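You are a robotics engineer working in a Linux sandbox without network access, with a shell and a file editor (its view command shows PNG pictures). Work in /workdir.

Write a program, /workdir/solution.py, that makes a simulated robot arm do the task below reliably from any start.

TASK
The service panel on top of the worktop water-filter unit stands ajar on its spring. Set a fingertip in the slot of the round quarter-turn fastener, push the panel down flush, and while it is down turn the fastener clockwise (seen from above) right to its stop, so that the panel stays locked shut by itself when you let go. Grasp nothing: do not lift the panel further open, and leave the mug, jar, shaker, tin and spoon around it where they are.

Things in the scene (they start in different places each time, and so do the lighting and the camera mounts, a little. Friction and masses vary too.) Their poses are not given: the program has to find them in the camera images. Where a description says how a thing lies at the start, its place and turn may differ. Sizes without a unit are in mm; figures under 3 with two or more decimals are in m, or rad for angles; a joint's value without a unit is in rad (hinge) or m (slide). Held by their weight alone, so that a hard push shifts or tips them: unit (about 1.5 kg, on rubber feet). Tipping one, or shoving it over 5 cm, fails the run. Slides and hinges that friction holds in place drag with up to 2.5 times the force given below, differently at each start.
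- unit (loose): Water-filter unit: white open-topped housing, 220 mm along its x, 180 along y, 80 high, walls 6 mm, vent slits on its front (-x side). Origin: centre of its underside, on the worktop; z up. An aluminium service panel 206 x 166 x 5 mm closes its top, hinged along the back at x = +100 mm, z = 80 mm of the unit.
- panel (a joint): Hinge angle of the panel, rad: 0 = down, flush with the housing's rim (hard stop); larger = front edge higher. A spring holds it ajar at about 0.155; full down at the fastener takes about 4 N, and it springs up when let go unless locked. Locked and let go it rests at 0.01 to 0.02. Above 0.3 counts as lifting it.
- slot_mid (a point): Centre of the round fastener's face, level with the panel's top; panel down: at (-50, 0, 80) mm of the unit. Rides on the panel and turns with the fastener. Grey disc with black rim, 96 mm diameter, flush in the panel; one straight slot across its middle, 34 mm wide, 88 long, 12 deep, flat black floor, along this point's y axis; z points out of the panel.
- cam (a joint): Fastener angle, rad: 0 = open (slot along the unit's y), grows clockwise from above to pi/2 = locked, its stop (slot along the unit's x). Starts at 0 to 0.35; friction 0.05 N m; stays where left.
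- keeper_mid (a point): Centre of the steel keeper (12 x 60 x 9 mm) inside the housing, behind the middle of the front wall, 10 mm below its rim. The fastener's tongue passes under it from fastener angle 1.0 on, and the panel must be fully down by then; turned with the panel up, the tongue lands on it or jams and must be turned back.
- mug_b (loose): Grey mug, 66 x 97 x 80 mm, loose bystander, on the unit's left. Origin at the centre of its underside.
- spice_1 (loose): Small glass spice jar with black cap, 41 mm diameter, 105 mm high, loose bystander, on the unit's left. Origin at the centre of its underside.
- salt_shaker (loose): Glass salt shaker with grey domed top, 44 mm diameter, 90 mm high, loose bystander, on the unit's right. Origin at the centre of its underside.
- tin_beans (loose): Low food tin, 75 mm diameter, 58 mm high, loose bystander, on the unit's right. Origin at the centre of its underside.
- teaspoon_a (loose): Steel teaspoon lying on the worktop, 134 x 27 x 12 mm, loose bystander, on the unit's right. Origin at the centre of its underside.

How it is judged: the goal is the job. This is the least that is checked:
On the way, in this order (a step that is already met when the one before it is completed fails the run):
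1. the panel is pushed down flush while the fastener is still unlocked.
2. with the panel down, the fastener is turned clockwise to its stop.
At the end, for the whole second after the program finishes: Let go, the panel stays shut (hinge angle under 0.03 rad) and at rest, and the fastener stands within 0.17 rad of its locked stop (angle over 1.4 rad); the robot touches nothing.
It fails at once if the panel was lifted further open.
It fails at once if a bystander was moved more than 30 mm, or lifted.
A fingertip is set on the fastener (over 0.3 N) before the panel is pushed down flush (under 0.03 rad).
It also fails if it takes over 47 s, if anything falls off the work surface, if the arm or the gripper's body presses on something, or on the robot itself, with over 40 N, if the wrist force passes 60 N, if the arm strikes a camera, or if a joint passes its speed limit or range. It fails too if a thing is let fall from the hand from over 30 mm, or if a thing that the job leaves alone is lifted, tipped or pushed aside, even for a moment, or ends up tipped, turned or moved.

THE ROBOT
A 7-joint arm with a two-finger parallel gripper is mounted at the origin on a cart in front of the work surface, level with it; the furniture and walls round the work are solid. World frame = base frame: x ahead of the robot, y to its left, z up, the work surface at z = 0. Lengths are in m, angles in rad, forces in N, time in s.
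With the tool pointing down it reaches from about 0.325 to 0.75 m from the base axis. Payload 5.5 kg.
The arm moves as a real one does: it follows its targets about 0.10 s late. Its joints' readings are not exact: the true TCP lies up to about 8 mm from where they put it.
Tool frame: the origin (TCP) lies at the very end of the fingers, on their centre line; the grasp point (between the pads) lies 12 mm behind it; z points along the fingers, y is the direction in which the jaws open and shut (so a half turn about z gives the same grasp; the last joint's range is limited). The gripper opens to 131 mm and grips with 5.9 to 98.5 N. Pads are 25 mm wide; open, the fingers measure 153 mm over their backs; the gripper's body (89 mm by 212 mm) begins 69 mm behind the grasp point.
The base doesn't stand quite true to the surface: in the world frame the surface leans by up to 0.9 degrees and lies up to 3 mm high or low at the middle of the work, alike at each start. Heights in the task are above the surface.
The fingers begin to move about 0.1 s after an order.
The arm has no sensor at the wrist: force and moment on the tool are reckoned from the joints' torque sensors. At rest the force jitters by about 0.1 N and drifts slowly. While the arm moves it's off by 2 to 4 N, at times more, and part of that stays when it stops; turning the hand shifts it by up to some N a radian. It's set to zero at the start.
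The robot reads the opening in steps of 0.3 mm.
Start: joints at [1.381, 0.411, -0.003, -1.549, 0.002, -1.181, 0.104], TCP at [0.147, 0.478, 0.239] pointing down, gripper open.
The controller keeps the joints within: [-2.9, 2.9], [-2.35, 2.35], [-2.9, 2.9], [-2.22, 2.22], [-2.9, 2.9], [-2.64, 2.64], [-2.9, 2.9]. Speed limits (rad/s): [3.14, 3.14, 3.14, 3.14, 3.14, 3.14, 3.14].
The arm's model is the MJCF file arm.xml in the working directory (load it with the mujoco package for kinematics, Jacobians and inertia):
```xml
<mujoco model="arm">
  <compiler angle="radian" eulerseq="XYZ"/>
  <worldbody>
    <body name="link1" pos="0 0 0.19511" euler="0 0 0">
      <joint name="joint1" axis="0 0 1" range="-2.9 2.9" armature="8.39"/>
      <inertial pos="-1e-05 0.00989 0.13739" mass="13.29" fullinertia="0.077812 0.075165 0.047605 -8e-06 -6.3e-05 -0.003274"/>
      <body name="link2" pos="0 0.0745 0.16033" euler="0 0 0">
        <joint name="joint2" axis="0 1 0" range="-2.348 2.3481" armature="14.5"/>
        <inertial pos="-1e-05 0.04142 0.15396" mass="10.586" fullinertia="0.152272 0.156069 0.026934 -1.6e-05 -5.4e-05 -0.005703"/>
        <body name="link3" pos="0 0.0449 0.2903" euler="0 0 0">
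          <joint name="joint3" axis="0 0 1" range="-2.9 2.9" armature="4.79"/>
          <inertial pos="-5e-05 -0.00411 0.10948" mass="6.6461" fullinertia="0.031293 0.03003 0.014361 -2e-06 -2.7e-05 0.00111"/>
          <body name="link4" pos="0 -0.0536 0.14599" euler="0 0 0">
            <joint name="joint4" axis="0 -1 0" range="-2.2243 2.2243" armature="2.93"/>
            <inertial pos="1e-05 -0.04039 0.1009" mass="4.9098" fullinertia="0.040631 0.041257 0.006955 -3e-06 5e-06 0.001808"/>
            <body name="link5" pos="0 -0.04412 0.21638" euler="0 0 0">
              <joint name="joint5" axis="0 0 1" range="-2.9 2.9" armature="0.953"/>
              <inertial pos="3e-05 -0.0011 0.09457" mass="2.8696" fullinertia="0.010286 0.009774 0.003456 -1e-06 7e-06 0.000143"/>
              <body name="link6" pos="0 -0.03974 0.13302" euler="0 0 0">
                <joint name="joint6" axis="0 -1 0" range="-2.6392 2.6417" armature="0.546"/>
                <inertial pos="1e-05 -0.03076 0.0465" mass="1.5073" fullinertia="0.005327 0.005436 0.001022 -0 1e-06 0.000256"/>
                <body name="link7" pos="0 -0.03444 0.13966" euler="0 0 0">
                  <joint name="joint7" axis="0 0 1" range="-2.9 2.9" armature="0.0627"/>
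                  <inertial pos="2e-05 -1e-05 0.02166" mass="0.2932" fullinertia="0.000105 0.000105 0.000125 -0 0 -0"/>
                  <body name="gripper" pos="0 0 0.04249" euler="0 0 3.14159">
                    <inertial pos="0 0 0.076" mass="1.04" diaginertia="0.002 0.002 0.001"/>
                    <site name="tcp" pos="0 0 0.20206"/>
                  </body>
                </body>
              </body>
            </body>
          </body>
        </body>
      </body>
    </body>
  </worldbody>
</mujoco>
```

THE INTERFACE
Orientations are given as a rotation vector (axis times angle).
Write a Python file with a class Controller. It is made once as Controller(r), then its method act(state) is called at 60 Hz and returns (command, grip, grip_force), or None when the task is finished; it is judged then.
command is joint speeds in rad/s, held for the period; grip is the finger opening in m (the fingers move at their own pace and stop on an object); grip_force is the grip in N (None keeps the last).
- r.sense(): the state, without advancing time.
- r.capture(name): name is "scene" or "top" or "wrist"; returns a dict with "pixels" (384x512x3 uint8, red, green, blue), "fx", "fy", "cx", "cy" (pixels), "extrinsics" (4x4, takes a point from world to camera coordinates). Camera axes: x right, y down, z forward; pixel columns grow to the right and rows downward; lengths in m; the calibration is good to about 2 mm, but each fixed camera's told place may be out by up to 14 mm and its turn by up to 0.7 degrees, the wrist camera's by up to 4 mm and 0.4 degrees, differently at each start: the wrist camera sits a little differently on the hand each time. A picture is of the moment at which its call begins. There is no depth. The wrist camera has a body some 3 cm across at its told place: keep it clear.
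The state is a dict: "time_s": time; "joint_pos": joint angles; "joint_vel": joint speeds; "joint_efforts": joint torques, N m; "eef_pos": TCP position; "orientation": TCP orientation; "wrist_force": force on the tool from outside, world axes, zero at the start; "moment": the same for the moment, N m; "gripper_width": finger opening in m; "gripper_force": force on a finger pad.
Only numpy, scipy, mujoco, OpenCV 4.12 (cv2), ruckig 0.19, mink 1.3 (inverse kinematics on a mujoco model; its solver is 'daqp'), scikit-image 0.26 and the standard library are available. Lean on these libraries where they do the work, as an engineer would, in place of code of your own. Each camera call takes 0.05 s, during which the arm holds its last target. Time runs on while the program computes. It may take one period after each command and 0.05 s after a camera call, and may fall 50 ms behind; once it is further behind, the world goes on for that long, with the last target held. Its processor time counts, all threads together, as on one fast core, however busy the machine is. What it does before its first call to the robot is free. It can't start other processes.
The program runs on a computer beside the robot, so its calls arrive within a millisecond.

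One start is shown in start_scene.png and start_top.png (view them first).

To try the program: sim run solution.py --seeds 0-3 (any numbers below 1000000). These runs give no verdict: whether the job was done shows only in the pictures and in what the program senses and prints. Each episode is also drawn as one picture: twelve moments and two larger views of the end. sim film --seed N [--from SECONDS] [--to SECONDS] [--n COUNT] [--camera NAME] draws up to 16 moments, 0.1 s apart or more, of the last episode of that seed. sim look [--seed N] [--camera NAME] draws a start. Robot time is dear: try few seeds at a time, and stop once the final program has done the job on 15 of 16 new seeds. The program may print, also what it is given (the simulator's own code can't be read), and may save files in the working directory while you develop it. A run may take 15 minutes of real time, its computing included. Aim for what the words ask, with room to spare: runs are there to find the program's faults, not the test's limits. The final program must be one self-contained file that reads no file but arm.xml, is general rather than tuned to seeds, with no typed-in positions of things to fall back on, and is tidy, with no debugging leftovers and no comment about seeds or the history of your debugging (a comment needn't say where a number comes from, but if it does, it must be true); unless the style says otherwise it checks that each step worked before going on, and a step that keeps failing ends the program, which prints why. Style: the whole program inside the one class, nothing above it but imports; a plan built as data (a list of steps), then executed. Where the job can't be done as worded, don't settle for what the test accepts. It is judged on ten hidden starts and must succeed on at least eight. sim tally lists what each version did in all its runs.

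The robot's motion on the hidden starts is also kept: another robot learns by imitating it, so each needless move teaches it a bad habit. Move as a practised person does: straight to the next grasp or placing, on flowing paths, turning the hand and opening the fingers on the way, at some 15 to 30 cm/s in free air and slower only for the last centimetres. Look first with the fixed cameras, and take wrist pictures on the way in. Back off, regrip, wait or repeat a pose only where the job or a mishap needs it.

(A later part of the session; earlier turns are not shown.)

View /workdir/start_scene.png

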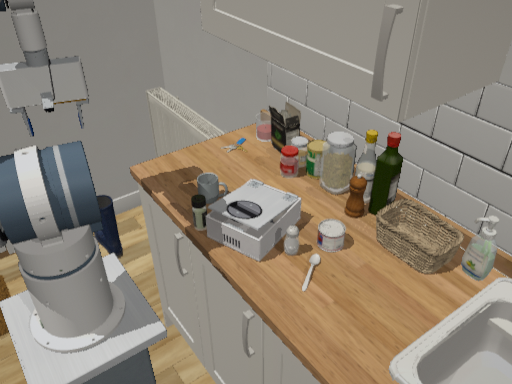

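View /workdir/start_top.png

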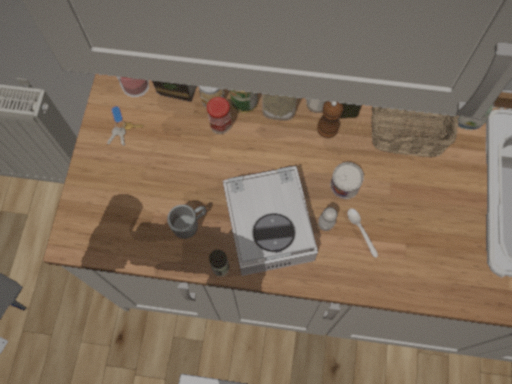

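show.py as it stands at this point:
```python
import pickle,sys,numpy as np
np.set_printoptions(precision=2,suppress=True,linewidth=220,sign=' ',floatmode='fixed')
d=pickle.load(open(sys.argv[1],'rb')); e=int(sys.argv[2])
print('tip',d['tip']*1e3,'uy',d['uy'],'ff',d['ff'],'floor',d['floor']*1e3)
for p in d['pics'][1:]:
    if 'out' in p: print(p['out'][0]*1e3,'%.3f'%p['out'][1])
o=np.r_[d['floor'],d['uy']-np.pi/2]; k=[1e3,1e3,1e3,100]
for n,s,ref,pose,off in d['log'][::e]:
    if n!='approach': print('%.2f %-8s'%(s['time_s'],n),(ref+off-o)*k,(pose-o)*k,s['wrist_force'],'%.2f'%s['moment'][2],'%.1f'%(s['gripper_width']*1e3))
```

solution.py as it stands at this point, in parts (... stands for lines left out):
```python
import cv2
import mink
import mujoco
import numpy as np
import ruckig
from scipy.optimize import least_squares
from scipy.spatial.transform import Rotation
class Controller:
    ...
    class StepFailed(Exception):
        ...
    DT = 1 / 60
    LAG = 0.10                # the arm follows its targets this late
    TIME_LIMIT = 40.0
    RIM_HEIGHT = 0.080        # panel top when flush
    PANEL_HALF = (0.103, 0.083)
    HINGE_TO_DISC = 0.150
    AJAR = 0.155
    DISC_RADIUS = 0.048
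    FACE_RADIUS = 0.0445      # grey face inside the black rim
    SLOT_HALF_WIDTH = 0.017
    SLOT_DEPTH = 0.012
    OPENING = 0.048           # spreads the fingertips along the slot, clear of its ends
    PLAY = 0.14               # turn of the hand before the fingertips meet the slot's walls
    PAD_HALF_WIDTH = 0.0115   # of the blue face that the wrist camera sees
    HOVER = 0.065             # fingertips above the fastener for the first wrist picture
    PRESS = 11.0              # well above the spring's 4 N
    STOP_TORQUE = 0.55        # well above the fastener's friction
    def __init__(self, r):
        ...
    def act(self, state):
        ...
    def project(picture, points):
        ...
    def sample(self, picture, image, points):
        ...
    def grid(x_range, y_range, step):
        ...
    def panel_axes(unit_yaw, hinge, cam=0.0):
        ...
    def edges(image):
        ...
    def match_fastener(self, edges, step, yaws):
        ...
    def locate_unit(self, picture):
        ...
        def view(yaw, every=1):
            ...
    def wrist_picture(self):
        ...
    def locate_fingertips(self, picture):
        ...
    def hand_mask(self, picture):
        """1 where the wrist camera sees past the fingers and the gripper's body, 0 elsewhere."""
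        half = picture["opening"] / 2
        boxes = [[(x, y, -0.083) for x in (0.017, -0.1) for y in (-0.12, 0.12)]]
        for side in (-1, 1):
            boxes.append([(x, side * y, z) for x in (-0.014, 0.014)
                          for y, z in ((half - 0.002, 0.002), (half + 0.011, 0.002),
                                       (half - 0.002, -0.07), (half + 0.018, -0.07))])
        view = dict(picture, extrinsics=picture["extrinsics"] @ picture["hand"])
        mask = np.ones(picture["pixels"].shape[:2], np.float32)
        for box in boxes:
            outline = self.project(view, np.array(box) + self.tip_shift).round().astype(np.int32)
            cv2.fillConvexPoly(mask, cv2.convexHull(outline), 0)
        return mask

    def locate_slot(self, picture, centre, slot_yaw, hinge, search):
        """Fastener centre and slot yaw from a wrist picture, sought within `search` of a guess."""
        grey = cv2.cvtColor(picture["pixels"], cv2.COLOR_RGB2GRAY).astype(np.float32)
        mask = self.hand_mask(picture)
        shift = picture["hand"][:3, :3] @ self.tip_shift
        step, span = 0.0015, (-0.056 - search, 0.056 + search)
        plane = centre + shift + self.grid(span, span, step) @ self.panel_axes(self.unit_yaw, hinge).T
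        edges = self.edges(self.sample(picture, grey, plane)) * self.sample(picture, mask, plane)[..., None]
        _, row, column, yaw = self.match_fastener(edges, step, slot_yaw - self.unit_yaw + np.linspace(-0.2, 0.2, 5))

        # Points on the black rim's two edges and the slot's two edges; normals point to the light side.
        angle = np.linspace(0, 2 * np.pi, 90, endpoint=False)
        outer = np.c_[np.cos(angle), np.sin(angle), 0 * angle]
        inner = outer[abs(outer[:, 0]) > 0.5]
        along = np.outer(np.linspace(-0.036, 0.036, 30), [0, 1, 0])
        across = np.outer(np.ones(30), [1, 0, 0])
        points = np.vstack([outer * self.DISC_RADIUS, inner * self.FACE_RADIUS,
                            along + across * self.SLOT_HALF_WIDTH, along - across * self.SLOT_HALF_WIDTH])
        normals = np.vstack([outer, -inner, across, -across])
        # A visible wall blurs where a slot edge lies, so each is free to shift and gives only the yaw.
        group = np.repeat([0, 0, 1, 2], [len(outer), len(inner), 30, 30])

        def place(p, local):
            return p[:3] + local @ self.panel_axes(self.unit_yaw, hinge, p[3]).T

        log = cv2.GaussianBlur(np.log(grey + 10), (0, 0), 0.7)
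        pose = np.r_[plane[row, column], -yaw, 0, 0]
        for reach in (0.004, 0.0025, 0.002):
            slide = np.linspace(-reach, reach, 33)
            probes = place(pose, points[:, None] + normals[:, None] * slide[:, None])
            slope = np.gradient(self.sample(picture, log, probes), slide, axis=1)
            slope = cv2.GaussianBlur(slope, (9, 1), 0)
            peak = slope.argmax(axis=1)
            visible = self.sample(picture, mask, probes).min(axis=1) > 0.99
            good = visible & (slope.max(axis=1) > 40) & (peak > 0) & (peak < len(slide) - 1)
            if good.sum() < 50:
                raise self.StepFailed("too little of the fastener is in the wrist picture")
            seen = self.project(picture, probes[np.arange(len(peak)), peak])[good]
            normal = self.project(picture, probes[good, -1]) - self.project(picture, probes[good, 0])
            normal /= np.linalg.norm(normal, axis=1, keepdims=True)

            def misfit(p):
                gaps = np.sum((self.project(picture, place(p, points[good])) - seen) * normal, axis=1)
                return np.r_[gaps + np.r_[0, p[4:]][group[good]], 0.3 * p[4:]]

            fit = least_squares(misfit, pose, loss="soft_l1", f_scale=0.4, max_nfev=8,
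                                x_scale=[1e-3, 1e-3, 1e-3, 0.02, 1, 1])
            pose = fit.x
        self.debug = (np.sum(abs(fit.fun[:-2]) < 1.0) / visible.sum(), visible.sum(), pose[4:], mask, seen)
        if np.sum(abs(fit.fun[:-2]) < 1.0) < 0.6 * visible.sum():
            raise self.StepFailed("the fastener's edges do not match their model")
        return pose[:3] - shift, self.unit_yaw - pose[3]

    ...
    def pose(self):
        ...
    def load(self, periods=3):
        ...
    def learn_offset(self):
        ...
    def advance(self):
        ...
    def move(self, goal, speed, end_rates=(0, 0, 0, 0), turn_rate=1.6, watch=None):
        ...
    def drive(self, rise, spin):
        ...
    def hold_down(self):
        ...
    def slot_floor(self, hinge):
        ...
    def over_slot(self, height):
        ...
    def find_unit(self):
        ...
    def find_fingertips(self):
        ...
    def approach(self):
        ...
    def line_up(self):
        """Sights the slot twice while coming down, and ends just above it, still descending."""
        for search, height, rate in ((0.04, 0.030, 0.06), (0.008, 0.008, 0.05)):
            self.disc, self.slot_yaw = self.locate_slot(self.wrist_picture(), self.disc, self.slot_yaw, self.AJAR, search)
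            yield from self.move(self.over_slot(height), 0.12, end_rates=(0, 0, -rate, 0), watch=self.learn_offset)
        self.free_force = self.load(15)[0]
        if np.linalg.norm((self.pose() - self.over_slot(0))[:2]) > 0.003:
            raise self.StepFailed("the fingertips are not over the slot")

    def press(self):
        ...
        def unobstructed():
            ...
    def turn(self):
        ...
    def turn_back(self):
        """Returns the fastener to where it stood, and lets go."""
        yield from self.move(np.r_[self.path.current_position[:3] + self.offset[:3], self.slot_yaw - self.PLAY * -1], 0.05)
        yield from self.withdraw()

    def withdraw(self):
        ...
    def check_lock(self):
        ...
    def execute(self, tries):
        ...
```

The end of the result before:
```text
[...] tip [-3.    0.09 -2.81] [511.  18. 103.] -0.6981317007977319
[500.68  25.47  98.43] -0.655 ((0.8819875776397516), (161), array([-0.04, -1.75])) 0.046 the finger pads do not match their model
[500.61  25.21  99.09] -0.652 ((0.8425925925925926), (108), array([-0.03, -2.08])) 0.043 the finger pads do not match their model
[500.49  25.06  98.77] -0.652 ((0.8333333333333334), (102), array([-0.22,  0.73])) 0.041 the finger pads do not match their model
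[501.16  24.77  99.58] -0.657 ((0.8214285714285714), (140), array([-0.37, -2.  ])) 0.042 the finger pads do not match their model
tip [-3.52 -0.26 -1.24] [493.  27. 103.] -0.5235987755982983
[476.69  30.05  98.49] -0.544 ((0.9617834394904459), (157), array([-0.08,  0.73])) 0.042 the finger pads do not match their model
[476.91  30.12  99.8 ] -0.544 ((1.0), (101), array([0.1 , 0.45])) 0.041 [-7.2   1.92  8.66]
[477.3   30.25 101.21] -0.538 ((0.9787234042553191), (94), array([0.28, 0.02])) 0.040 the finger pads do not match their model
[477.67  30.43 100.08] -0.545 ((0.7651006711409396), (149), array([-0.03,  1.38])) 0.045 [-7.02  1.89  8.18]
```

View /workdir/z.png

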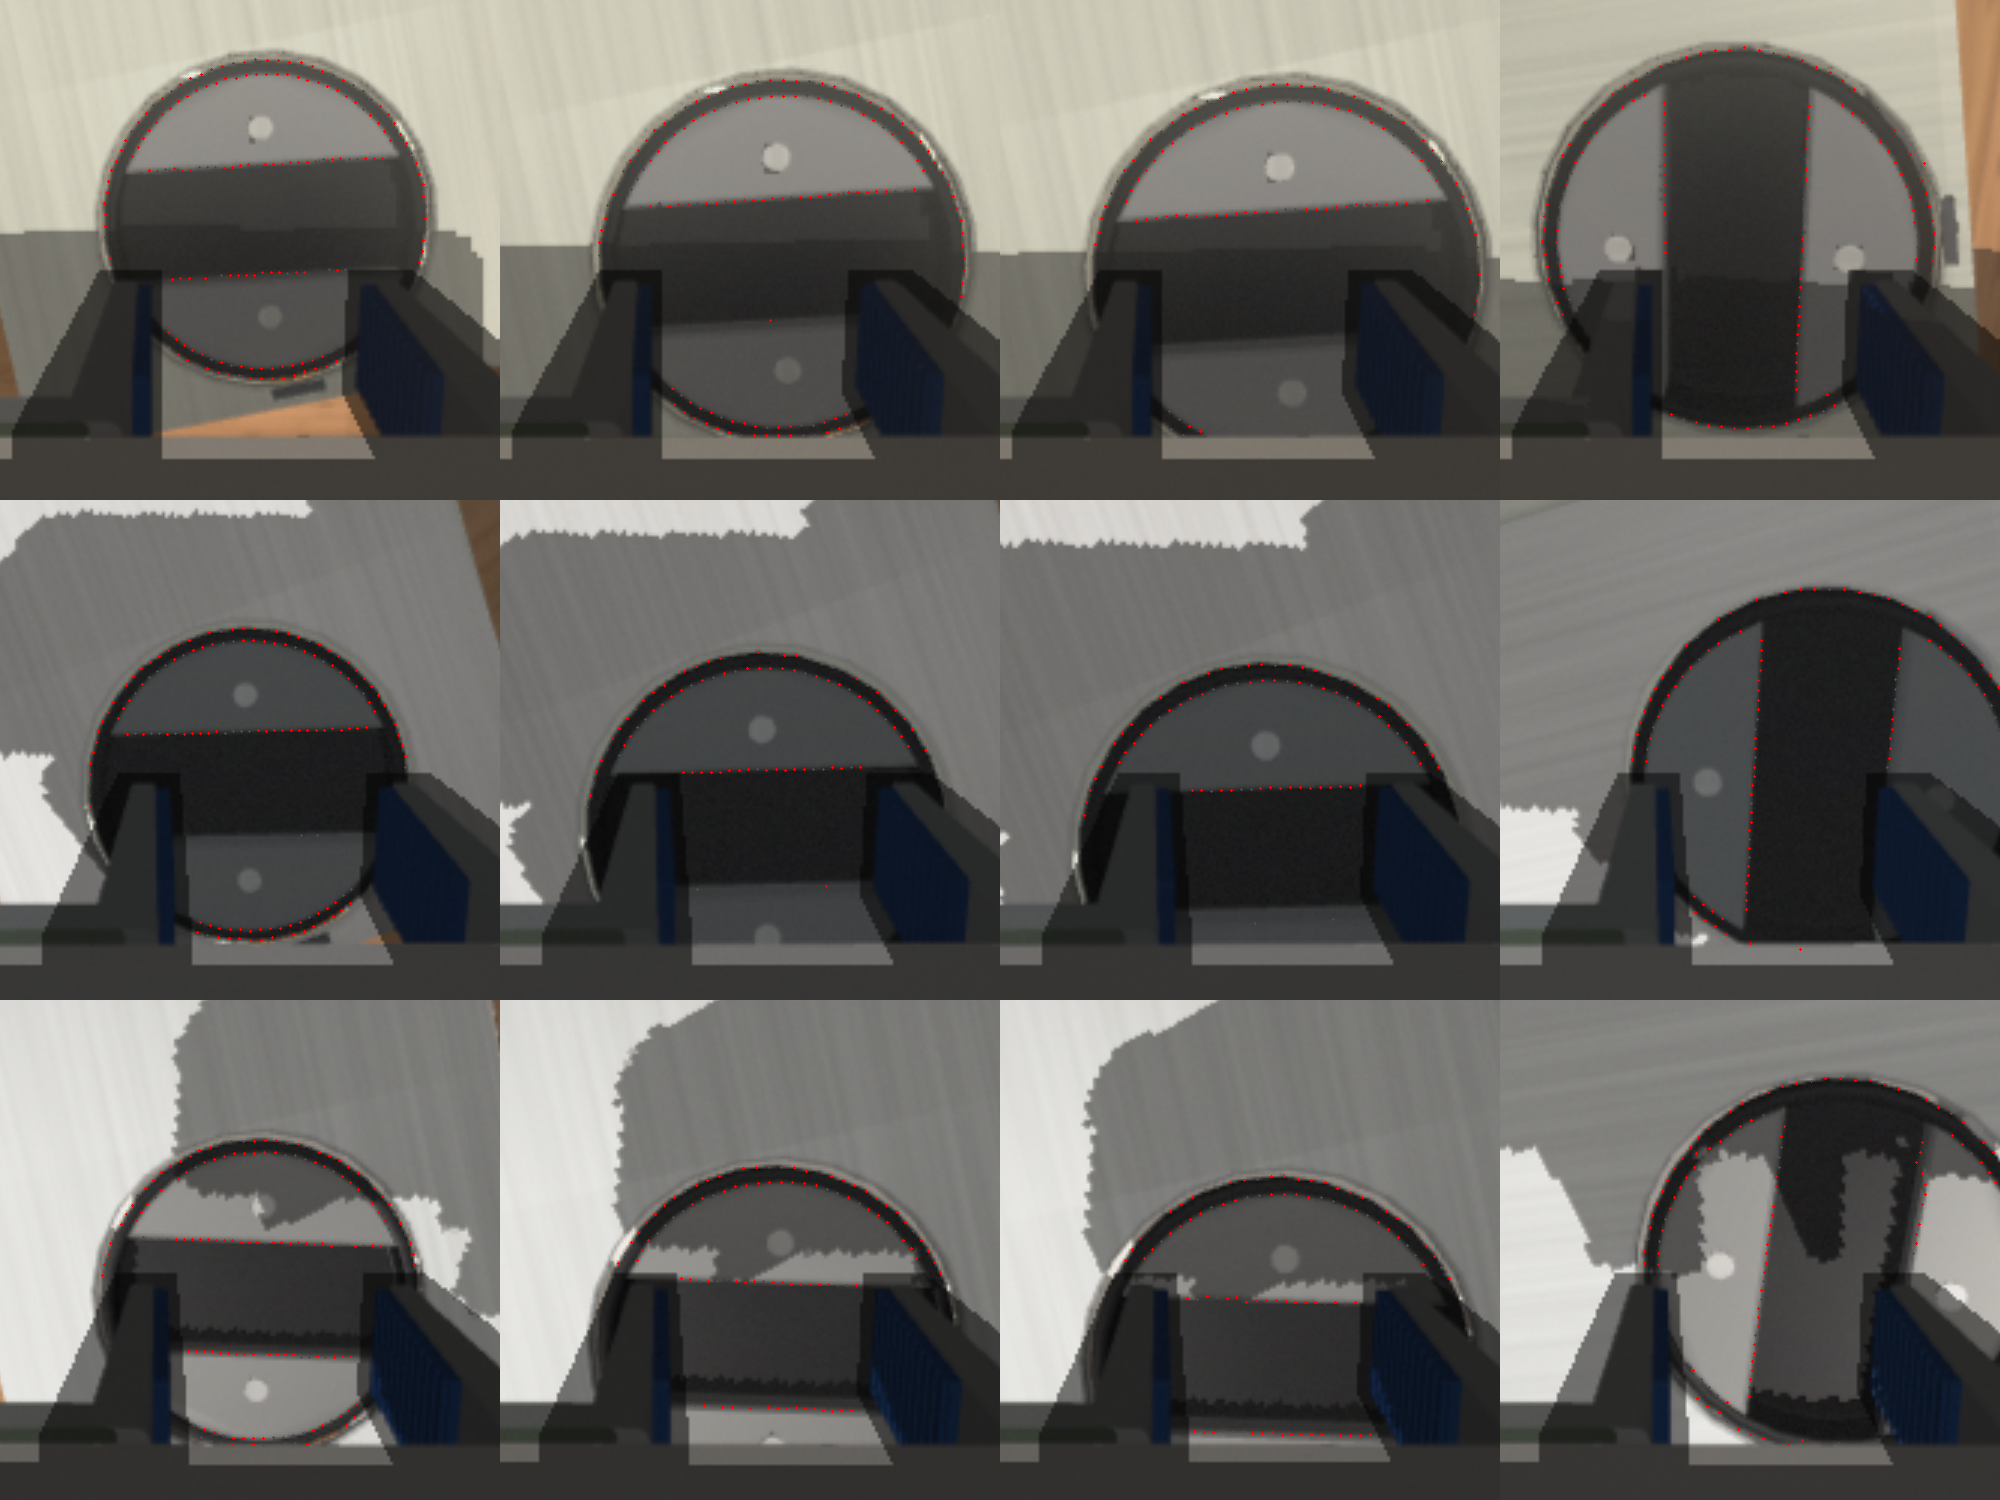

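```bash
cd /workdir; python - <<'E'
s=open('solution.py').read()
s=s.replace("(0.017, -0.1)","(0.023, -0.1)").replace("0.6 * visible","0.5 * visible")
a=s.index('        """Sights the slot twice'); b=s.index('        self.free_force = self.load(15)')
s=s[:a]+'''        """Sights the slot while coming down, and ends just above it, still descending."""
        self.disc, self.slot_yaw = self.locate_slot(self.wrist_picture(), self.disc, self.slot_yaw, self.AJAR, 0.04)
        for height, rate in ((0.020, 0.07), (0.002, 0.06)):
            yield from self.move(self.over_slot(height), 0.15, end_rates=(0, 0, -rate, 0), watch=self.learn_offset)
'''+s[b:]
s=s.replace("self.slot_yaw - self.PLAY * -1","self.slot_yaw + self.PLAY")
open('solution.py','w').write(s)
E
cat solution.py devtail.py > dev.py; sim run dev.py --seeds 0 | tee o.txt; python show.py $(grep -o 'data/run.*pkl' o.txt) 3
```

```text
seed 0: ran (8.28 s)
  peaks (forces smoothed over 0.04 s; joint_speed as a share of its limit): {'wrist_N': 42.07, 'joint_speed': 0.45}
  printed:
    locked: panel at about 0.027 rad, fastener at about 1.62 rad
    data/run_1799214831866261342.pkl
seed 0 drawn, picture: /workdir/pics/film_16_0.png
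1 run
tip [-3.01  0.09 -2.81] uy -0.3379954538184702 ff -0.17600330485571247 floor [ 498.93   26.00   63.01]
[ 500.62   25.41   98.17] -0.651
[ 494.55   24.93   79.08] -1.960
2.70 line up  [ 11.48  -7.54 102.31 121.13] [ 13.99  -6.26 110.49 121.46] [  3.65 -10.35  -2.15] -0.51 48.1
2.75 line up  [ 12.04  -6.73  99.15 121.55] [ 15.24  -5.86 108.53 121.38] [ 2.61 -9.93 -0.67] -0.52 48.1
2.80 line up  [ 11.97  -5.45  94.30 122.29] [ 16.98  -6.20 106.58 121.37] [  4.54 -10.58   0.90] -0.54 48.1
2.85 line up  [ 11.12  -4.09  88.06 122.99] [ 17.13  -6.39 102.23 121.39] [  4.19 -11.21   0.44] -0.56 48.1
2.90 line up  [  9.65  -2.94  81.12 123.61] [ 15.60  -6.33  95.86 121.82] [ 5.14 -9.84  0.13] -0.51 48.1
2.95 line up  [  7.92  -2.05  74.19 124.19] [ 13.18  -6.03  88.59 122.33] [  3.82 -10.16   1.19] -0.51 48.1
3.00 line up  [  6.48  -1.22  68.11 124.79] [ 10.77  -4.76  81.17 123.03] [  4.42 -10.13  -1.39] -0.52 48.1
3.05 line up  [  5.82  -0.73  63.43 125.30] [  8.47  -3.34  74.10 123.78] [ 6.18 -9.89 -2.01] -0.58 48.1
3.10 line up  [  5.66  -0.77  59.65 125.40] [  6.48  -2.18  67.86 124.49] [ 3.63 -9.63 -1.02] -0.51 48.1
3.15 line up  [  5.55  -0.85  56.08 125.37] [  5.40  -1.23  62.85 125.07] [ 3.16 -9.98 -1.71] -0.51 48.1
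3.20 line up  [  5.11  -0.75  52.74 125.43] [  5.37  -0.74  58.90 125.37] [ 3.11 -9.48 -0.72] -0.47 48.1
3.25 line up  [  4.10  -0.58  49.47 125.53] [  5.64  -0.52  55.37 125.54] [ 4.38 -9.84  0.56] -0.51 48.1
3.30 line up  [  2.79  -0.40  46.19 125.64] [  5.43  -0.32  51.97 125.66] [ 3.40 -9.21 -1.62] -0.45 48.1
3.35 line up  [  1.63  -0.21  42.89 125.76] [  4.45  -0.11  48.63 125.78] [  3.66 -10.39  -0.30] -0.51 48.1
3.40 line up  [  1.05  -0.03  39.60 125.87] [  2.95  -0.00  45.39 125.88] [ 2.51 -8.92 -0.21] -0.42 48.1
3.45 line up  [   0.92    0.05   36.40  125.96] [  1.52  -0.13  42.34 125.95] [ 2.42 -9.19  0.83] -0.44 48.1
3.50 press    [   0.86    0.02   33.37  125.97] [  0.77  -0.20  39.38 126.02] [ 2.71 -8.25  0.05] -0.40 48.1
3.55 press    [   0.78    0.02   30.37  125.95] [  0.64  -0.07  36.33 126.08] [ 2.65 -8.59 -1.12] -0.43 48.1
3.60 press    [   0.71    0.02   27.37  125.93] [   0.70    0.04   33.21  126.10] [  3.52 -10.37  -1.66] -0.52 48.1
3.65 press    [   0.63    0.02   24.37  125.91] [   0.64    0.05   30.08  126.11] [ 3.83 -8.95 -0.97] -0.47 48.1
3.70 press    [   0.55    0.01   21.37  125.89] [   0.47    0.08   26.94  126.11] [ 3.59 -8.64  0.19] -0.48 48.1
3.75 press    [   0.47    0.01   18.37  125.87] [   0.34    0.12   23.85  126.12] [ 2.95 -8.01 -0.74] -0.45 48.1
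3.80 press    [   0.39    0.01   15.37  125.85] [   0.29    0.15   20.84  126.13] [ 3.28 -9.59  1.93] -0.54 48.1
3.85 press    [   0.31    0.01   12.37  125.83] [   0.28    0.18   17.86  126.14] [ 2.66 -9.68  2.86] -0.52 48.1
3.90 press    [   0.23    0.01    9.38  125.81] [   0.31    0.18   14.88  126.14] [ 3.84 -8.62  2.24] -0.50 48.1
3.95 press    [   0.15    0.00    6.68  125.79] [   0.38    0.17   11.92  126.15] [ 3.02 -8.74  2.84] -0.46 48.1
4.00 press    [   0.07    0.00    4.94  125.77] [   0.51    0.15    9.00  126.16] [ 3.86 -7.79  3.83] -0.42 48.1
4.05 press    [   0.00    0.00    4.16  125.76] [   0.65    0.07    6.38  126.14] [ 5.13 -7.98  3.32] -0.45 48.1
4.10 turn     [  0.00  -0.00   3.69 125.73] [  0.78  -0.02   5.66 126.13] [-2.12 -4.16 29.65] -0.43 48.1
4.15 turn     [  0.00  -0.00   3.67 125.37] [  0.79  -0.02   5.47 126.15] [-3.72 -3.45 40.45] -0.46 48.1
4.20 turn     [  0.00  -0.00   3.96 124.17] [  0.80  -0.05   5.49 126.10] [-4.48 -1.92 39.04] -0.34 48.1
4.25 turn     [  0.00  -0.00   4.26 121.67] [  0.81  -0.01   5.45 125.62] [-3.52 -4.39 41.77] -0.39 48.1
4.30 turn     [  0.00  -0.00   4.56 117.67] [  0.82  -0.03   5.47 124.20] [-3.68 -3.84 38.02] -0.38 48.1
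4.35 turn     [  0.00  -0.00   4.86 112.25] [  0.85  -0.01   5.47 121.65] [-5.70 -5.93 38.01] -0.38 48.1
4.40 turn     [  0.00  -0.00   5.16 105.84] [  0.89  -0.02   5.47 117.74] [-5.20 -4.88 38.87] -0.38 48.1
4.45 turn     [ 0.00 -0.00  5.46 98.92] [  0.94  -0.00   5.48 112.60] [-4.01 -6.08 39.17] -0.43 48.1
4.50 turn     [ 0.00 -0.00  5.76 91.92] [  1.00  -0.01   5.48 106.53] [-4.72 -6.43 39.71] -0.45 48.1
4.55 turn     [ 0.00 -0.00  6.06 84.92] [  1.07   0.02   5.50  99.95] [-4.58 -5.52 38.38] -0.39 48.1
4.60 turn     [ 0.00 -0.00  6.36 77.92] [ 1.14 -0.01  5.50 93.12] [-4.75 -6.05 39.05] -0.42 48.1
4.65 turn     [ 0.00 -0.00  6.66 70.92] [ 1.20 -0.02  5.51 86.19] [-4.55 -7.22 37.48] -0.46 48.1
4.70 turn     [ 0.00 -0.00  6.96 63.92] [ 1.25 -0.04  5.52 79.22] [-3.85 -6.58 38.69] -0.43 48.1
4.75 turn     [ 0.00 -0.00  7.26 56.92] [ 1.32 -0.05  5.54 72.24] [-2.71 -8.49 35.12] -0.50 48.1
4.80 turn     [ 0.00 -0.00  7.56 49.92] [ 1.37 -0.08  5.57 65.25] [-3.01 -7.36 34.75] -0.44 48.1
4.85 turn     [ 0.00 -0.00  7.86 42.92] [ 1.41 -0.11  5.57 58.25] [-1.73 -9.31 33.50] -0.51 48.1
4.90 turn     [ 0.00 -0.00  8.16 35.94] [ 1.46 -0.14  5.59 51.26] [-1.41 -8.80 32.54] -0.47 48.1
4.95 turn     [ 0.00 -0.00  8.46 29.30] [ 1.50 -0.18  5.60 44.27] [-0.32 -9.67 30.88] -0.50 48.1
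5.00 turn     [ 0.00 -0.00  8.76 23.30] [ 1.54 -0.23  5.63 37.40] [-0.66 -9.93 29.66] -0.50 48.1
5.05 turn     [ 0.00 -0.00  9.06 17.99] [ 1.58 -0.24  5.71 30.89] [  1.94 -10.64  25.73] -0.48 48.1
5.10 turn     [ 0.00 -0.00  9.36 13.37] [ 1.60 -0.29  5.78 24.92] [  0.93 -11.20  21.95] -0.50 48.1
5.15 turn     [ 0.00 -0.00  9.62  9.47] [ 1.62 -0.33  5.85 19.58] [  1.58 -12.47  18.77] -0.54 48.1
5.20 turn     [ 0.00 -0.00  9.81  6.30] [ 1.63 -0.35  5.90 14.91] [  3.71 -12.65  14.82] -0.50 48.1
5.25 turn     [ 0.00 -0.00  9.92  3.90] [ 1.65 -0.38  5.95 10.94] [  4.35 -14.20  11.57] -0.55 48.1
5.30 turn     [ 0.00 -0.00  9.94  2.17] [ 1.64 -0.41  5.99  7.71] [  6.40 -12.21   9.24] -0.42 48.1
5.35 turn     [ 0.00 -0.00  9.90  0.67] [ 1.62 -0.46  6.00  5.20] [  4.82 -12.92   9.85] -0.47 48.1
5.40 turn     [ 0.00 -0.00  9.87 -0.83] [ 1.59 -0.48  6.00  3.23] [  5.46 -13.88   9.08] -0.48 47.8
5.45 turn     [ 0.00 -0.00  9.84 -2.33] [ 1.60 -0.48  6.00  1.54] [  5.05 -14.81  10.01] -0.52 47.8
5.50 turn     [ 0.00 -0.00  9.81 -3.83] [ 1.44 -0.57  5.99 -0.02] [  4.45 -14.39   9.39] -0.43 47.8
5.55 turn     [ 0.00 -0.00  9.79 -5.33] [ 1.09 -0.67  5.98 -1.50] [  3.21 -13.58  11.00] -0.32 48.1
5.60 turn     [ 0.00 -0.00  9.79 -6.83] [ 0.82 -0.71  5.95 -2.96] [  1.23 -13.28  12.20] -0.26 48.1
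5.65 turn     [ 0.00 -0.00  9.82 -8.33] [ 0.62 -0.67  5.94 -4.43] [  0.43 -13.83  12.31] -0.28 48.1
5.70 turn     [ 0.00 -0.00  9.86 -9.83] [ 0.50 -0.59  5.93 -5.89] [  0.94 -14.14  11.95] -0.24 48.1
5.75 turn     [  0.00  -0.00   9.91 -11.33] [ 0.38 -0.51  5.92 -7.38] [  0.91 -12.19  14.23] -0.15 48.1
5.80 turn     [  0.00  -0.00   9.99 -12.83] [ 0.30 -0.44  5.92 -8.86] [ -0.84 -10.90  13.34] -0.15 48.1
5.85 turn     [  0.00  -0.00  10.06 -14.33] [  0.24  -0.36   5.92 -10.34] [ -0.03 -10.02  13.51] -0.09 48.1
5.90 turn     [  0.00  -0.00  10.14 -15.83] [  0.18  -0.31   5.91 -11.83] [ -0.78 -11.91  14.46] -0.17 48.1
5.95 turn     [  0.00  -0.00  10.22 -17.33] [  0.11  -0.26   5.91 -13.32] [ -0.04 -11.24  13.70] -0.13 48.1
6.00 turn     [  0.00  -0.00  10.31 -18.83] [ -0.00  -0.29   5.91 -14.76] [-0.69 -9.77 14.09] 0.00 48.1
6.05 turn     [  0.00  -0.00  10.39 -20.33] [ -0.30  -0.49   5.93 -16.23] [ -2.59 -11.04  13.26] 0.01 48.1
6.10 let go   [ -0.02  -0.03  10.59 -21.75] [ -0.37  -0.51   5.98 -17.27] [ -1.47 -10.51   8.93] 0.65 48.1
6.15 let go   [ -0.04  -0.06  11.54 -22.67] [ -0.41  -0.45   6.00 -18.28] [ -0.45 -10.86   8.87] 1.22 48.1
6.20 let go   [ -0.07  -0.10  13.95 -22.64] [ -0.55   0.05   6.05 -19.72] [  0.79 -10.17   6.34] 0.89 48.1
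6.25 let go   [ -0.09  -0.14  18.11 -21.81] [ -1.03   0.30   6.43 -20.71] [ 0.87 -8.51  1.87] 0.53 48.1
6.30 let go   [ -0.11  -0.17  24.01 -20.67] [ -1.95   0.12   8.00 -21.07] [ 2.21 -7.94 -1.53] 0.18 48.1
6.35 let go   [ -0.14  -0.21  31.58 -19.50] [ -5.02  -0.45  10.52 -21.32] [ -3.30 -10.50  -6.96] -0.41 48.1
6.40 let go   [ -0.16  -0.25  40.22 -18.34] [ -7.11  -0.95  15.59 -20.45] [-5.20 -9.69 -4.90] -0.48 48.1
6.45 let go   [ -0.18  -0.28  49.20 -17.18] [ -6.67  -1.12  23.69 -19.44] [ -5.29 -11.15  -1.18] -0.56 48.1
6.50 let go   [ -0.21  -0.32  57.93 -16.02] [ -5.59  -1.26  32.89 -18.35] [ -5.21 -13.35  -0.81] -0.64 48.1
6.55 let go   [ -0.23  -0.36  65.69 -14.86] [ -5.11  -1.04  42.17 -17.20] [ -5.69 -11.92  -0.77] -0.59 48.1
6.60 let go   [ -0.26  -0.39  71.83 -13.69] [ -4.65  -0.86  51.28 -16.02] [ -4.07 -13.44   0.06] -0.61 48.1
6.65 let go   [ -0.28  -0.43  76.22 -12.53] [ -4.24  -0.98  59.44 -14.90] [ -3.36 -12.51  -0.23] -0.55 48.1
6.70 let go   [ -0.30  -0.46  78.87 -11.42] [ -3.93  -0.92  66.08 -13.72] [ -2.88 -11.51  -0.48] -0.51 48.1
6.75 let go   [ -0.33  -0.50  79.95 -10.75] [ -3.68  -0.75  71.13 -12.53] [ -5.18 -11.82   0.21] -0.59 48.1
6.80 let go   [ -0.35  -0.53  80.16 -10.61] [ -3.14  -0.77  74.72 -11.55] [ -5.66 -11.70  -0.58] -0.61 48.1
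6.85 let go   [ -0.35  -0.53  80.16 -10.61] [ -2.67  -0.72  76.71 -10.94] [ -3.79 -11.66  -1.27] -0.56 48.1
6.90 let go   [ -0.35  -0.53  80.16 -10.61] [ -2.62  -0.58  77.40 -10.64] [ -4.15 -11.27   0.71] -0.56 48.1
```

```bash
cd /workdir; cat > j.py <<'E'
import pickle,sys,numpy as np,mink,cv2,solution
np.set_printoptions(precision=1,suppress=True,linewidth=220,sign=' ',floatmode='fixed')
d=pickle.load(open(sys.argv[1],'rb')); c=solution.Controller(None)
L=d['log']; c.arm.update(L[0][1]['joint_pos']); c.elbow_task.set_target(L[0][1]['joint_pos'])
T=[];Q=[]
for n,s,ref,*_ in L:
    c.hand_task.set_target(mink.SE3.from_rotation_and_translation(mink.SO3.from_rpy_radians(np.pi,0,ref[3]),ref[:3]))
    c.arm.integrate_inplace(mink.solve_ik(c.arm,[c.hand_task,c.elbow_task],c.DT,'daqp',damping=1e-6,limits=c.limits),c.DT)
    T.append(s['time_s']);Q.append(c.arm.q.copy())
Q=np.array(Q);V=np.gradient(Q,axis=0)*60
for k in range(0,len(L),4):
    s=L[k][1]
    due=np.array([np.interp(T[k]-.1,T,q) for q in Q.T]); v=np.array([np.interp(T[k]-.1,T,q) for q in V.T])
    print('%.2f'%T[k],L[k][0][:5],(s['joint_pos']-due)*1e3,v[[0,1,3,5,6]]*1e3,s['joint_efforts'][[1,3]])
ims=[]
for p,z in zip(d['pics'][1:],(0.08,0.08)):
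    G=c.grid((-.1,.2),(-.15,.15),.0005)@c.panel_axes(d['uy'],0).T+[*d['floor'][:2],d['floor'][2]+.016]+p['hand'][:3,:3]@d['tip']
    im=c.sample(p,p['pixels'],G)[...,::-1].copy()
    cv2.rectangle(im,(120,80),(480,520),(0,0,255),1); ims.append(im)
cv2.imwrite('z.png',np.hstack(ims))
E
python j.py $(grep -o 'data/run.*pkl' o.txt)
```

View /workdir/z.png

View /workdir/pics/film_16_0.png

```text
0.00 appro [ -1.3   5.7   0.0   9.1   1.8 -10.2  -2.0] [-2.8  0.6 -6.0  6.4 11.4] [-83.7  21.9]
0.17 appro [-1.4  5.0  0.1  8.5  1.8 -8.9 -2.1] [-4.4  0.3 -9.1  9.3 15.8] [-95.4  10.6]
0.23 appro [-1.1  1.0 -0.2  5.6  1.7 -2.8 -0.4] [-12.3  -0.4 -24.7  24.4  39.5] [-79.9  13.6]
0.30 appro [ 1.0 -1.0  0.2  5.4  1.8 -0.9  2.4] [ -65.2  -16.1 -101.5   85.4  208.8] [-81.9   9.9]
0.37 appro [ 3.3 -0.7  0.7  5.7  2.0 -0.5  2.3] [-161.1  -68.7 -185.1  116.3  461.3] [-94.9   8.1]
0.43 appro [ 4.4  0.4  0.5  6.1  1.9 -0.7 -1.2] [-277.5 -127.3 -274.5  147.1  560.2] [-99.9   8.3]
0.50 appro [ 5.6  1.1  0.5  6.6  1.9 -0.8 -4.0] [-382.5 -184.8 -360.6  175.8  502.2] [-99.7   8.2]
0.57 appro [ 6.1  1.6  0.2  7.5  1.5 -1.2 -4.2] [-456.6 -231.5 -428.4  196.9  428.0] [-95.4   8.3]
0.63 appro [ 6.2  1.7 -0.1  8.2  1.0 -1.6 -3.7] [-495.3 -251.1 -453.9  202.8  389.4] [-87.0   9.7]
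0.70 appro [ 6.0  1.2 -0.2  8.5  1.0 -2.0 -3.3] [-519.7 -239.3 -432.4  193.2  365.0] [-79.5  11.9]
0.77 appro [ 5.8  0.5 -0.3  8.4  1.1 -2.1 -3.0] [-541.3 -218.1 -398.1  180.1  343.4] [-74.0  10.8]
0.83 appro [ 5.9 -0.0 -0.3  8.3  1.1 -2.0 -2.9] [-562.7 -196.0 -363.6  167.6  322.0] [-72.0  11.2]
0.90 appro [ 5.9 -0.4 -0.4  8.1  1.1 -1.9 -2.7] [-583.6 -173.2 -328.9  155.7  301.2] [-71.4  11.6]
0.97 appro [ 6.0 -0.7 -0.4  7.9  1.1 -1.9 -2.6] [-603.6 -149.4 -293.9  144.4  281.2] [-70.3  12.0]
1.03 appro [ 6.1 -1.0 -0.4  7.7  1.2 -1.8 -2.5] [-622.4 -124.9 -258.5  133.6  262.3] [-68.2  12.0]
1.10 appro [ 6.3 -1.3 -0.4  7.5  1.2 -1.7 -2.3] [-639.8  -99.5 -222.7  123.2  245.0] [-67.2  12.1]
1.17 appro [ 6.4 -1.5 -0.4  7.3  1.2 -1.7 -2.2] [-655.3  -73.4 -186.5  113.1  229.5] [-65.6  12.1]
1.23 appro [ 6.5 -1.8 -0.5  7.1  1.2 -1.6 -2.1] [-668.7  -46.8 -150.0  103.1  216.1] [-65.0  13.0]
1.30 appro [ 6.6 -2.0 -0.5  6.9  1.2 -1.6 -1.9] [-679.6  -19.8 -113.1   93.3  205.1] [-63.7  12.3]
1.37 appro [ 6.6 -2.2 -0.5  6.7  1.2 -1.5 -1.8] [-687.9    7.4  -76.0   83.4  196.8] [-61.6  12.6]
1.43 appro [ 6.6 -3.4 -0.4  6.3  1.2 -1.4 -1.7] [-693.4   34.6  -38.7   73.4  191.3] [-39.0  13.0]
1.50 appro [ 6.6 -6.8 -0.5  6.2  1.2 -1.4 -1.6] [-695.9   61.7   -1.4   63.0  188.8] [-7.4 12.3]
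1.57 appro [  6.8 -10.1  -0.5   5.4   1.0  -1.1  -1.6] [-695.4   88.3   36.0   52.3  189.3] [-1.0 19.9]
1.63 appro [  6.7 -10.9  -0.4   1.5   1.1  -1.2  -1.5] [-691.9  114.3   73.2   41.1  192.8] [-5.1 30.9]
1.70 appro [  6.6 -10.9  -0.4  -0.8   1.1  -1.5  -1.5] [-685.6  139.6  110.4   29.3  199.1] [-9.0 32.1]
1.77 appro [  6.6 -10.9  -0.3  -0.8   1.1  -1.2  -1.4] [-676.6  164.0  147.2   16.8  208.0] [-10.0  29.7]
1.83 appro [  6.5 -10.9  -0.3  -0.9   1.0  -1.1  -1.4] [-665.2  187.4  183.8    3.6  219.4] [-10.3  29.7]
1.90 appro [  6.5 -10.9  -0.3  -1.1   1.0  -0.9  -1.4] [-651.7  209.6  220.0  -10.3  233.0] [-11.0  30.0]
1.97 appro [  6.3 -11.0  -0.2  -1.4   1.0   0.3  -1.5] [-636.2  230.8  255.8  -25.0  248.4] [-11.9  29.5]
2.03 appro [  6.2 -11.0  -0.2  -1.6   0.9   2.5  -1.5] [-619.3  250.9  291.2  -40.4  265.4] [-13.1  30.1]
2.10 appro [  6.1 -10.9  -0.1  -1.7   0.9   3.8  -1.6] [-601.1  269.9  326.3  -56.4  283.6] [-14.9  30.6]
2.17 appro [  6.0 -10.8  -0.1  -2.1   0.9   3.6  -1.7] [-582.0  287.9  361.0  -73.2  302.7] [-15.6  30.2]
2.23 appro [  6.0 -10.8  -0.0  -2.3   0.8   3.7  -1.6] [-560.2  305.2  396.0  -90.8  324.6] [-17.1  30.8]
2.30 appro [  5.8 -10.7  -0.1  -2.6   0.7   3.8  -1.2] [-510.5  323.1  432.9 -109.9  374.3] [-20.5  30.2]
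2.37 appro [  5.0 -10.6  -0.2  -3.2   0.6   4.2  -0.7] [-422.1  316.5  431.0 -114.5  462.7] [-29.5  28.3]
2.43 appro [  3.7 -10.0  -0.2  -3.5   0.5   4.8  -1.5] [-307.1  270.6  362.8  -92.1  566.6] [-40.3  24.3]
2.50 appro [ 2.4 -8.8 -0.1 -3.3  0.5  5.1 -4.6] [-193.9  190.3  233.5  -43.2  533.3] [-50.1  22.5]
2.57 appro [ 1.4 -7.6 -0.1 -2.4  0.5  5.0 -7.3] [-91.6 115.9  86.5  29.5 316.1] [-46.5  20.5]
2.63 line  [ 1.1 -7.2 -0.0 -0.8  0.5  0.5 -5.8] [-26.1  96.3 -45.3 141.7  90.7] [-33.1  20.9]
2.75 line  [ 1.7 -6.4  0.5  8.2  0.5 -4.6 -1.2] [   2.6   98.0 -108.2  206.2   -9.3] [-34.6   8.1]
2.82 line  [ 1.2 -4.6  0.1  8.8 -0.8  0.8 -0.5] [  11.5   98.9 -127.5  226.5  -40.6] [-23.1   2.3]
2.88 line  [-0.7 -3.9  0.3  8.5 -1.0  1.0  2.4] [  50.2  103.0 -231.8  334.8  -93.0] [-28.5   3.0]
2.95 line  [-2.9 -2.7  0.1  8.5 -1.0 -0.5  2.9] [  63.6  110.9 -304.7  415.6  -81.4] [-33.1   6.5]
3.02 line  [-3.3 -2.2  0.4  9.0 -1.0 -2.0  2.9] [  64.6  117.8 -297.6  415.4  -80.5] [-35.4   9.7]
3.08 line  [-3.3 -2.0  0.4  9.2 -1.0 -3.3  2.8] [  56.4  114.3 -220.1  334.4  -88.4] [-36.6  12.7]
3.15 line  [-2.9 -1.7  0.5  8.4 -1.0 -3.1  3.5] [  17.8  106.3 -106.2  212.5  -57.9] [-37.0  13.0]
3.22 line  [-2.0 -1.5  0.5  7.9 -1.1 -1.7  2.3] [  0.3 103.7 -68.2 171.9  -1.3] [-36.9   8.6]
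3.28 line  [-1.7 -1.2  0.5  7.8 -1.3 -0.6  1.5] [  6.6  78.9 -88.9 167.7  -6.8] [-41.5   5.7]
3.35 line  [-1.4 -0.6  0.5  8.0 -1.3 -0.4  1.0] [  11.9   51.0 -141.9  192.9   -1.5] [-41.4   6.2]
3.42 line  [-1.0 -0.3  0.0  8.1 -1.3 -0.8  0.7] [  12.1   52.3 -141.4  193.7   -1.3] [-35.6   9.0]
3.48 press [-0.6 -0.7 -0.8  7.8 -1.3 -1.2  0.4] [  7.0  82.0 -86.3 168.3  -6.4] [-29.3  10.0]
3.55 press [-0.3 -1.2 -0.9  7.3 -1.4 -0.8  0.5] [  0.3  96.0 -50.8 146.7  -1.6] [-33.0   9.0]
3.62 press [-0.1 -0.8 -0.9  7.3 -1.4 -0.4  0.3] [  0.4  94.2 -53.7 147.9   3.9] [-36.8   7.7]
3.68 press [-0.0 -0.5 -0.9  7.4 -1.4 -0.6  0.2] [  0.4  95.3 -52.2 147.4   3.9] [-36.5   6.9]
3.75 press [ 0.0 -0.3 -0.8  7.3 -1.4 -0.6 -0.1] [  0.4  96.3 -50.6 146.9   3.9] [-37.5   7.5]
3.82 press [ 0.1 -0.3 -0.8  7.3 -1.5 -0.5 -0.3] [  0.4  97.4 -49.0 146.4   3.9] [-35.6   5.7]
3.88 press [ 0.1 -0.3 -0.8  7.4 -1.5 -0.4 -0.6] [  0.4  98.4 -47.4 145.9   3.9] [-35.8   5.7]
3.95 press [ 0.1 -0.4 -0.8  7.5 -1.6 -0.2 -0.9] [  0.4  99.5 -45.9 145.3   3.8] [-36.1   6.1]
4.02 press [ 0.1 -0.5 -0.9  7.8 -1.8 -0.1 -1.1] [  0.4  94.2 -41.9 136.1   3.9] [-40.2   5.1]
4.08 turn [ 0.0 -1.0 -1.2  9.2 -1.8 -1.9 -1.5] [  0.4  50.4 -24.5  74.9   4.1] [-44.6   3.4]
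4.15 turn [ 0.9 -2.6 -1.9 10.1 -1.8 -4.2 -1.6] [ 0.1 18.2 -8.8 27.0  2.7] [-25.8   0.8]
4.22 turn [ 1.1 -3.7 -2.2 10.1 -1.6 -4.9 -1.4] [ 0.0  4.2 -1.5  5.7 51.8] [-26.6   0.1]
4.28 turn [ 1.1 -3.1 -2.2 10.0 -1.6 -4.3  1.3] [  0.0 -10.4   3.7 -14.1 274.1] [-32.9   1.0]
4.35 turn [ 1.2 -2.4 -2.2  9.8 -1.8 -3.4  2.5] [  0.0 -10.4   3.8 -14.2 650.0] [-39.5   3.2]
4.42 turn [ 1.2 -1.7 -2.2  9.6 -1.7 -2.3  0.8] [   0.0  -10.4    3.8  -14.2 1042.6] [-43.3   2.8]
4.48 turn [ 1.1 -1.0 -2.2  9.4 -1.8 -1.3 -3.5] [   0.0  -10.4    3.8  -14.2 1309.3] [-47.2   3.5]
4.55 turn [ 1.2 -0.3 -2.2  9.2 -1.8 -0.2 -8.0] [   0.0  -10.4    3.8  -14.2 1399.1] [-53.1   4.8]
4.62 turn [  1.1   0.4  -2.2   9.0  -1.8   0.9 -10.0] [   0.0  -10.4    3.8  -14.2 1400.0] [-58.0   6.6]
4.68 turn [  1.1   1.1  -2.2   8.8  -1.9   1.9 -10.6] [   0.0  -10.4    3.8  -14.2 1400.0] [-62.6   6.7]
4.75 turn [  1.1   1.8  -2.2   8.8  -2.0   2.7 -10.8] [   0.0  -10.3    3.8  -14.2 1400.0] [-68.1   7.9]
4.82 turn [  1.0   2.5  -2.2   8.6  -2.1   3.6 -10.9] [   0.0  -10.3    3.9  -14.2 1400.0] [-72.3   8.5]
4.88 turn [  1.0   3.3  -2.2   8.5  -2.2   4.5 -10.9] [   0.0  -10.3    3.9  -14.2 1400.0] [-77.1   9.5]
4.95 turn [  1.0   4.0  -2.2   8.4  -2.3   5.3 -11.0] [   0.0  -10.3    3.9  -14.2 1400.0] [-82.8  11.2]
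5.02 turn [  0.9   4.7  -2.2   8.3  -2.5   6.2 -12.6] [  -0.0  -10.3    3.9  -14.2 1348.2] [-82.6  12.2]
5.08 turn [  0.8   5.1  -2.2   7.8  -2.5   7.3 -13.7] [  -0.0  -10.3    3.9  -14.2 1177.2] [-83.0  13.3]
5.15 turn [  0.7   5.5  -2.2   7.5  -2.6   8.2 -13.4] [ -0.0 -10.3   3.9 -14.2 993.8] [-85.7  14.8]
5.22 turn [  0.6   6.0  -2.1   7.2  -2.6   9.1 -12.7] [ -0.0  -9.4   3.6 -13.0 805.0] [-86.7  14.5]
5.28 turn [  0.6   6.4  -2.1   7.0  -2.7   9.8 -11.9] [ -0.0  -6.2   2.4  -8.6 608.6] [-88.8  15.7]
5.35 turn [  0.5   6.6  -2.2   6.8  -2.7  10.1 -10.6] [ -0.0  -2.1   0.8  -2.9 402.3] [-89.1  16.0]
5.42 turn [ 0.5  6.7 -2.2  6.8 -2.7 10.1 -7.4] [ -0.0   1.2  -0.5   1.7 301.8] [-88.6  16.1]
5.48 turn [ 0.5  6.6 -2.2  6.8 -2.8  9.8 -5.6] [ -0.0   0.7  -0.3   0.9 300.0] [-88.4  15.8]
5.55 turn [ 0.5  6.5 -2.3  6.6 -2.8  9.0 -6.0] [ -0.0   0.9  -0.4   1.3 300.0] [-87.6  15.5]
5.62 turn [ 0.5  6.4 -2.3  6.5 -2.8  8.2 -6.5] [ -0.0   0.9  -0.4   1.3 300.0] [-87.8  16.5]
5.68 turn [ 0.6  6.4 -2.2  6.5 -2.7  7.7 -6.9] [  0.0  -0.3   0.1  -0.4 300.0] [-88.3  16.4]
5.75 turn [ 0.7  6.4 -2.1  6.4 -2.6  7.4 -7.0] [  0.0  -1.2   0.4  -1.6 300.0] [-88.0  15.3]
5.82 turn [ 0.7  6.4 -2.0  6.4 -2.5  7.3 -7.2] [  0.0  -1.5   0.6  -2.1 300.0] [-90.0  16.7]
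5.88 turn [ 0.8  6.6 -2.0  6.3 -2.4  7.3 -7.3] [  0.0  -2.7   1.0  -3.7 300.0] [-90.6  15.9]
5.95 turn [ 0.9  6.7 -1.9  6.3 -2.3  7.3 -7.4] [  0.0  -2.3   0.9  -3.2 300.0] [-92.3  16.6]
6.02 turn [ 0.9  6.9 -1.9  6.1 -2.4  7.1 -8.2] [  0.0  -2.9   1.1  -4.1 300.0] [-92.2  17.2]
6.08 let g [  0.7   6.9  -2.0   5.8  -2.6   6.8 -11.1] [  0.0  -3.2   1.2  -4.4 300.0] [-90.2  17.6]
6.15 let g [  0.9   7.0  -1.8   5.6  -3.0   7.0 -17.2] [ -0.2  -2.9   0.8  -3.7 298.9] [-92.7  17.2]
6.22 let g [  1.3   7.2  -1.2   5.3  -2.3   7.1 -16.5] [ -1.3 -26.6   8.3 -34.9 208.1] [-101.4   19.5]
6.28 let g [  1.1   8.5  -1.0   4.1  -1.8   8.0 -14.6] [  -1.3  -92.6   35.0 -127.6  -41.7] [-114.4   25.7]
6.35 let g [ 1.0 10.8 -1.2  0.8 -1.2  6.1 -2.4] [  -1.3 -169.8   70.2 -240.0 -212.2] [-123.0   30.4]
6.42 let g [ 0.9 11.7 -1.5 -0.6 -1.3  3.6  0.6] [  -1.3 -242.0  111.1 -353.1 -232.7] [-126.0   34.8]
6.48 let g [ 1.0 10.4 -2.1  0.1 -1.4  4.3  1.8] [  -1.3 -281.0  145.7 -426.7 -232.6] [-105.3   30.4]
6.55 let g [ 1.1  9.6 -2.1  0.2 -1.3  5.7  2.0] [  -1.3 -277.4  162.9 -440.3 -232.7] [-95.5  30.7]
6.62 let g [ 1.3  8.5 -2.1  0.0 -1.2  6.6  2.1] [  -1.3 -239.2  157.1 -396.3 -232.8] [-84.4  29.2]
6.68 let g [ 1.3  7.2 -2.4  0.0 -1.2  7.1  2.1] [  -1.3 -170.3  121.8 -292.1 -233.1] [-78.5  28.6]
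6.75 let g [ 1.5  5.9 -2.2  0.7 -1.0  6.2  1.9] [  -1.3 -100.7   75.4 -176.1 -233.2] [-77.4  28.8]
6.82 let g [ 1.5  4.2 -2.4  2.3 -1.1  4.7  3.5] [  -1.3  -37.1   27.1  -64.2 -159.1] [-77.9  28.5]
6.88 let g [ 1.6  3.0 -2.2  3.6 -1.0  3.1  2.8] [ -1.1  -4.0   1.0  -5.0 -16.0] [-83.3  28.7]
```

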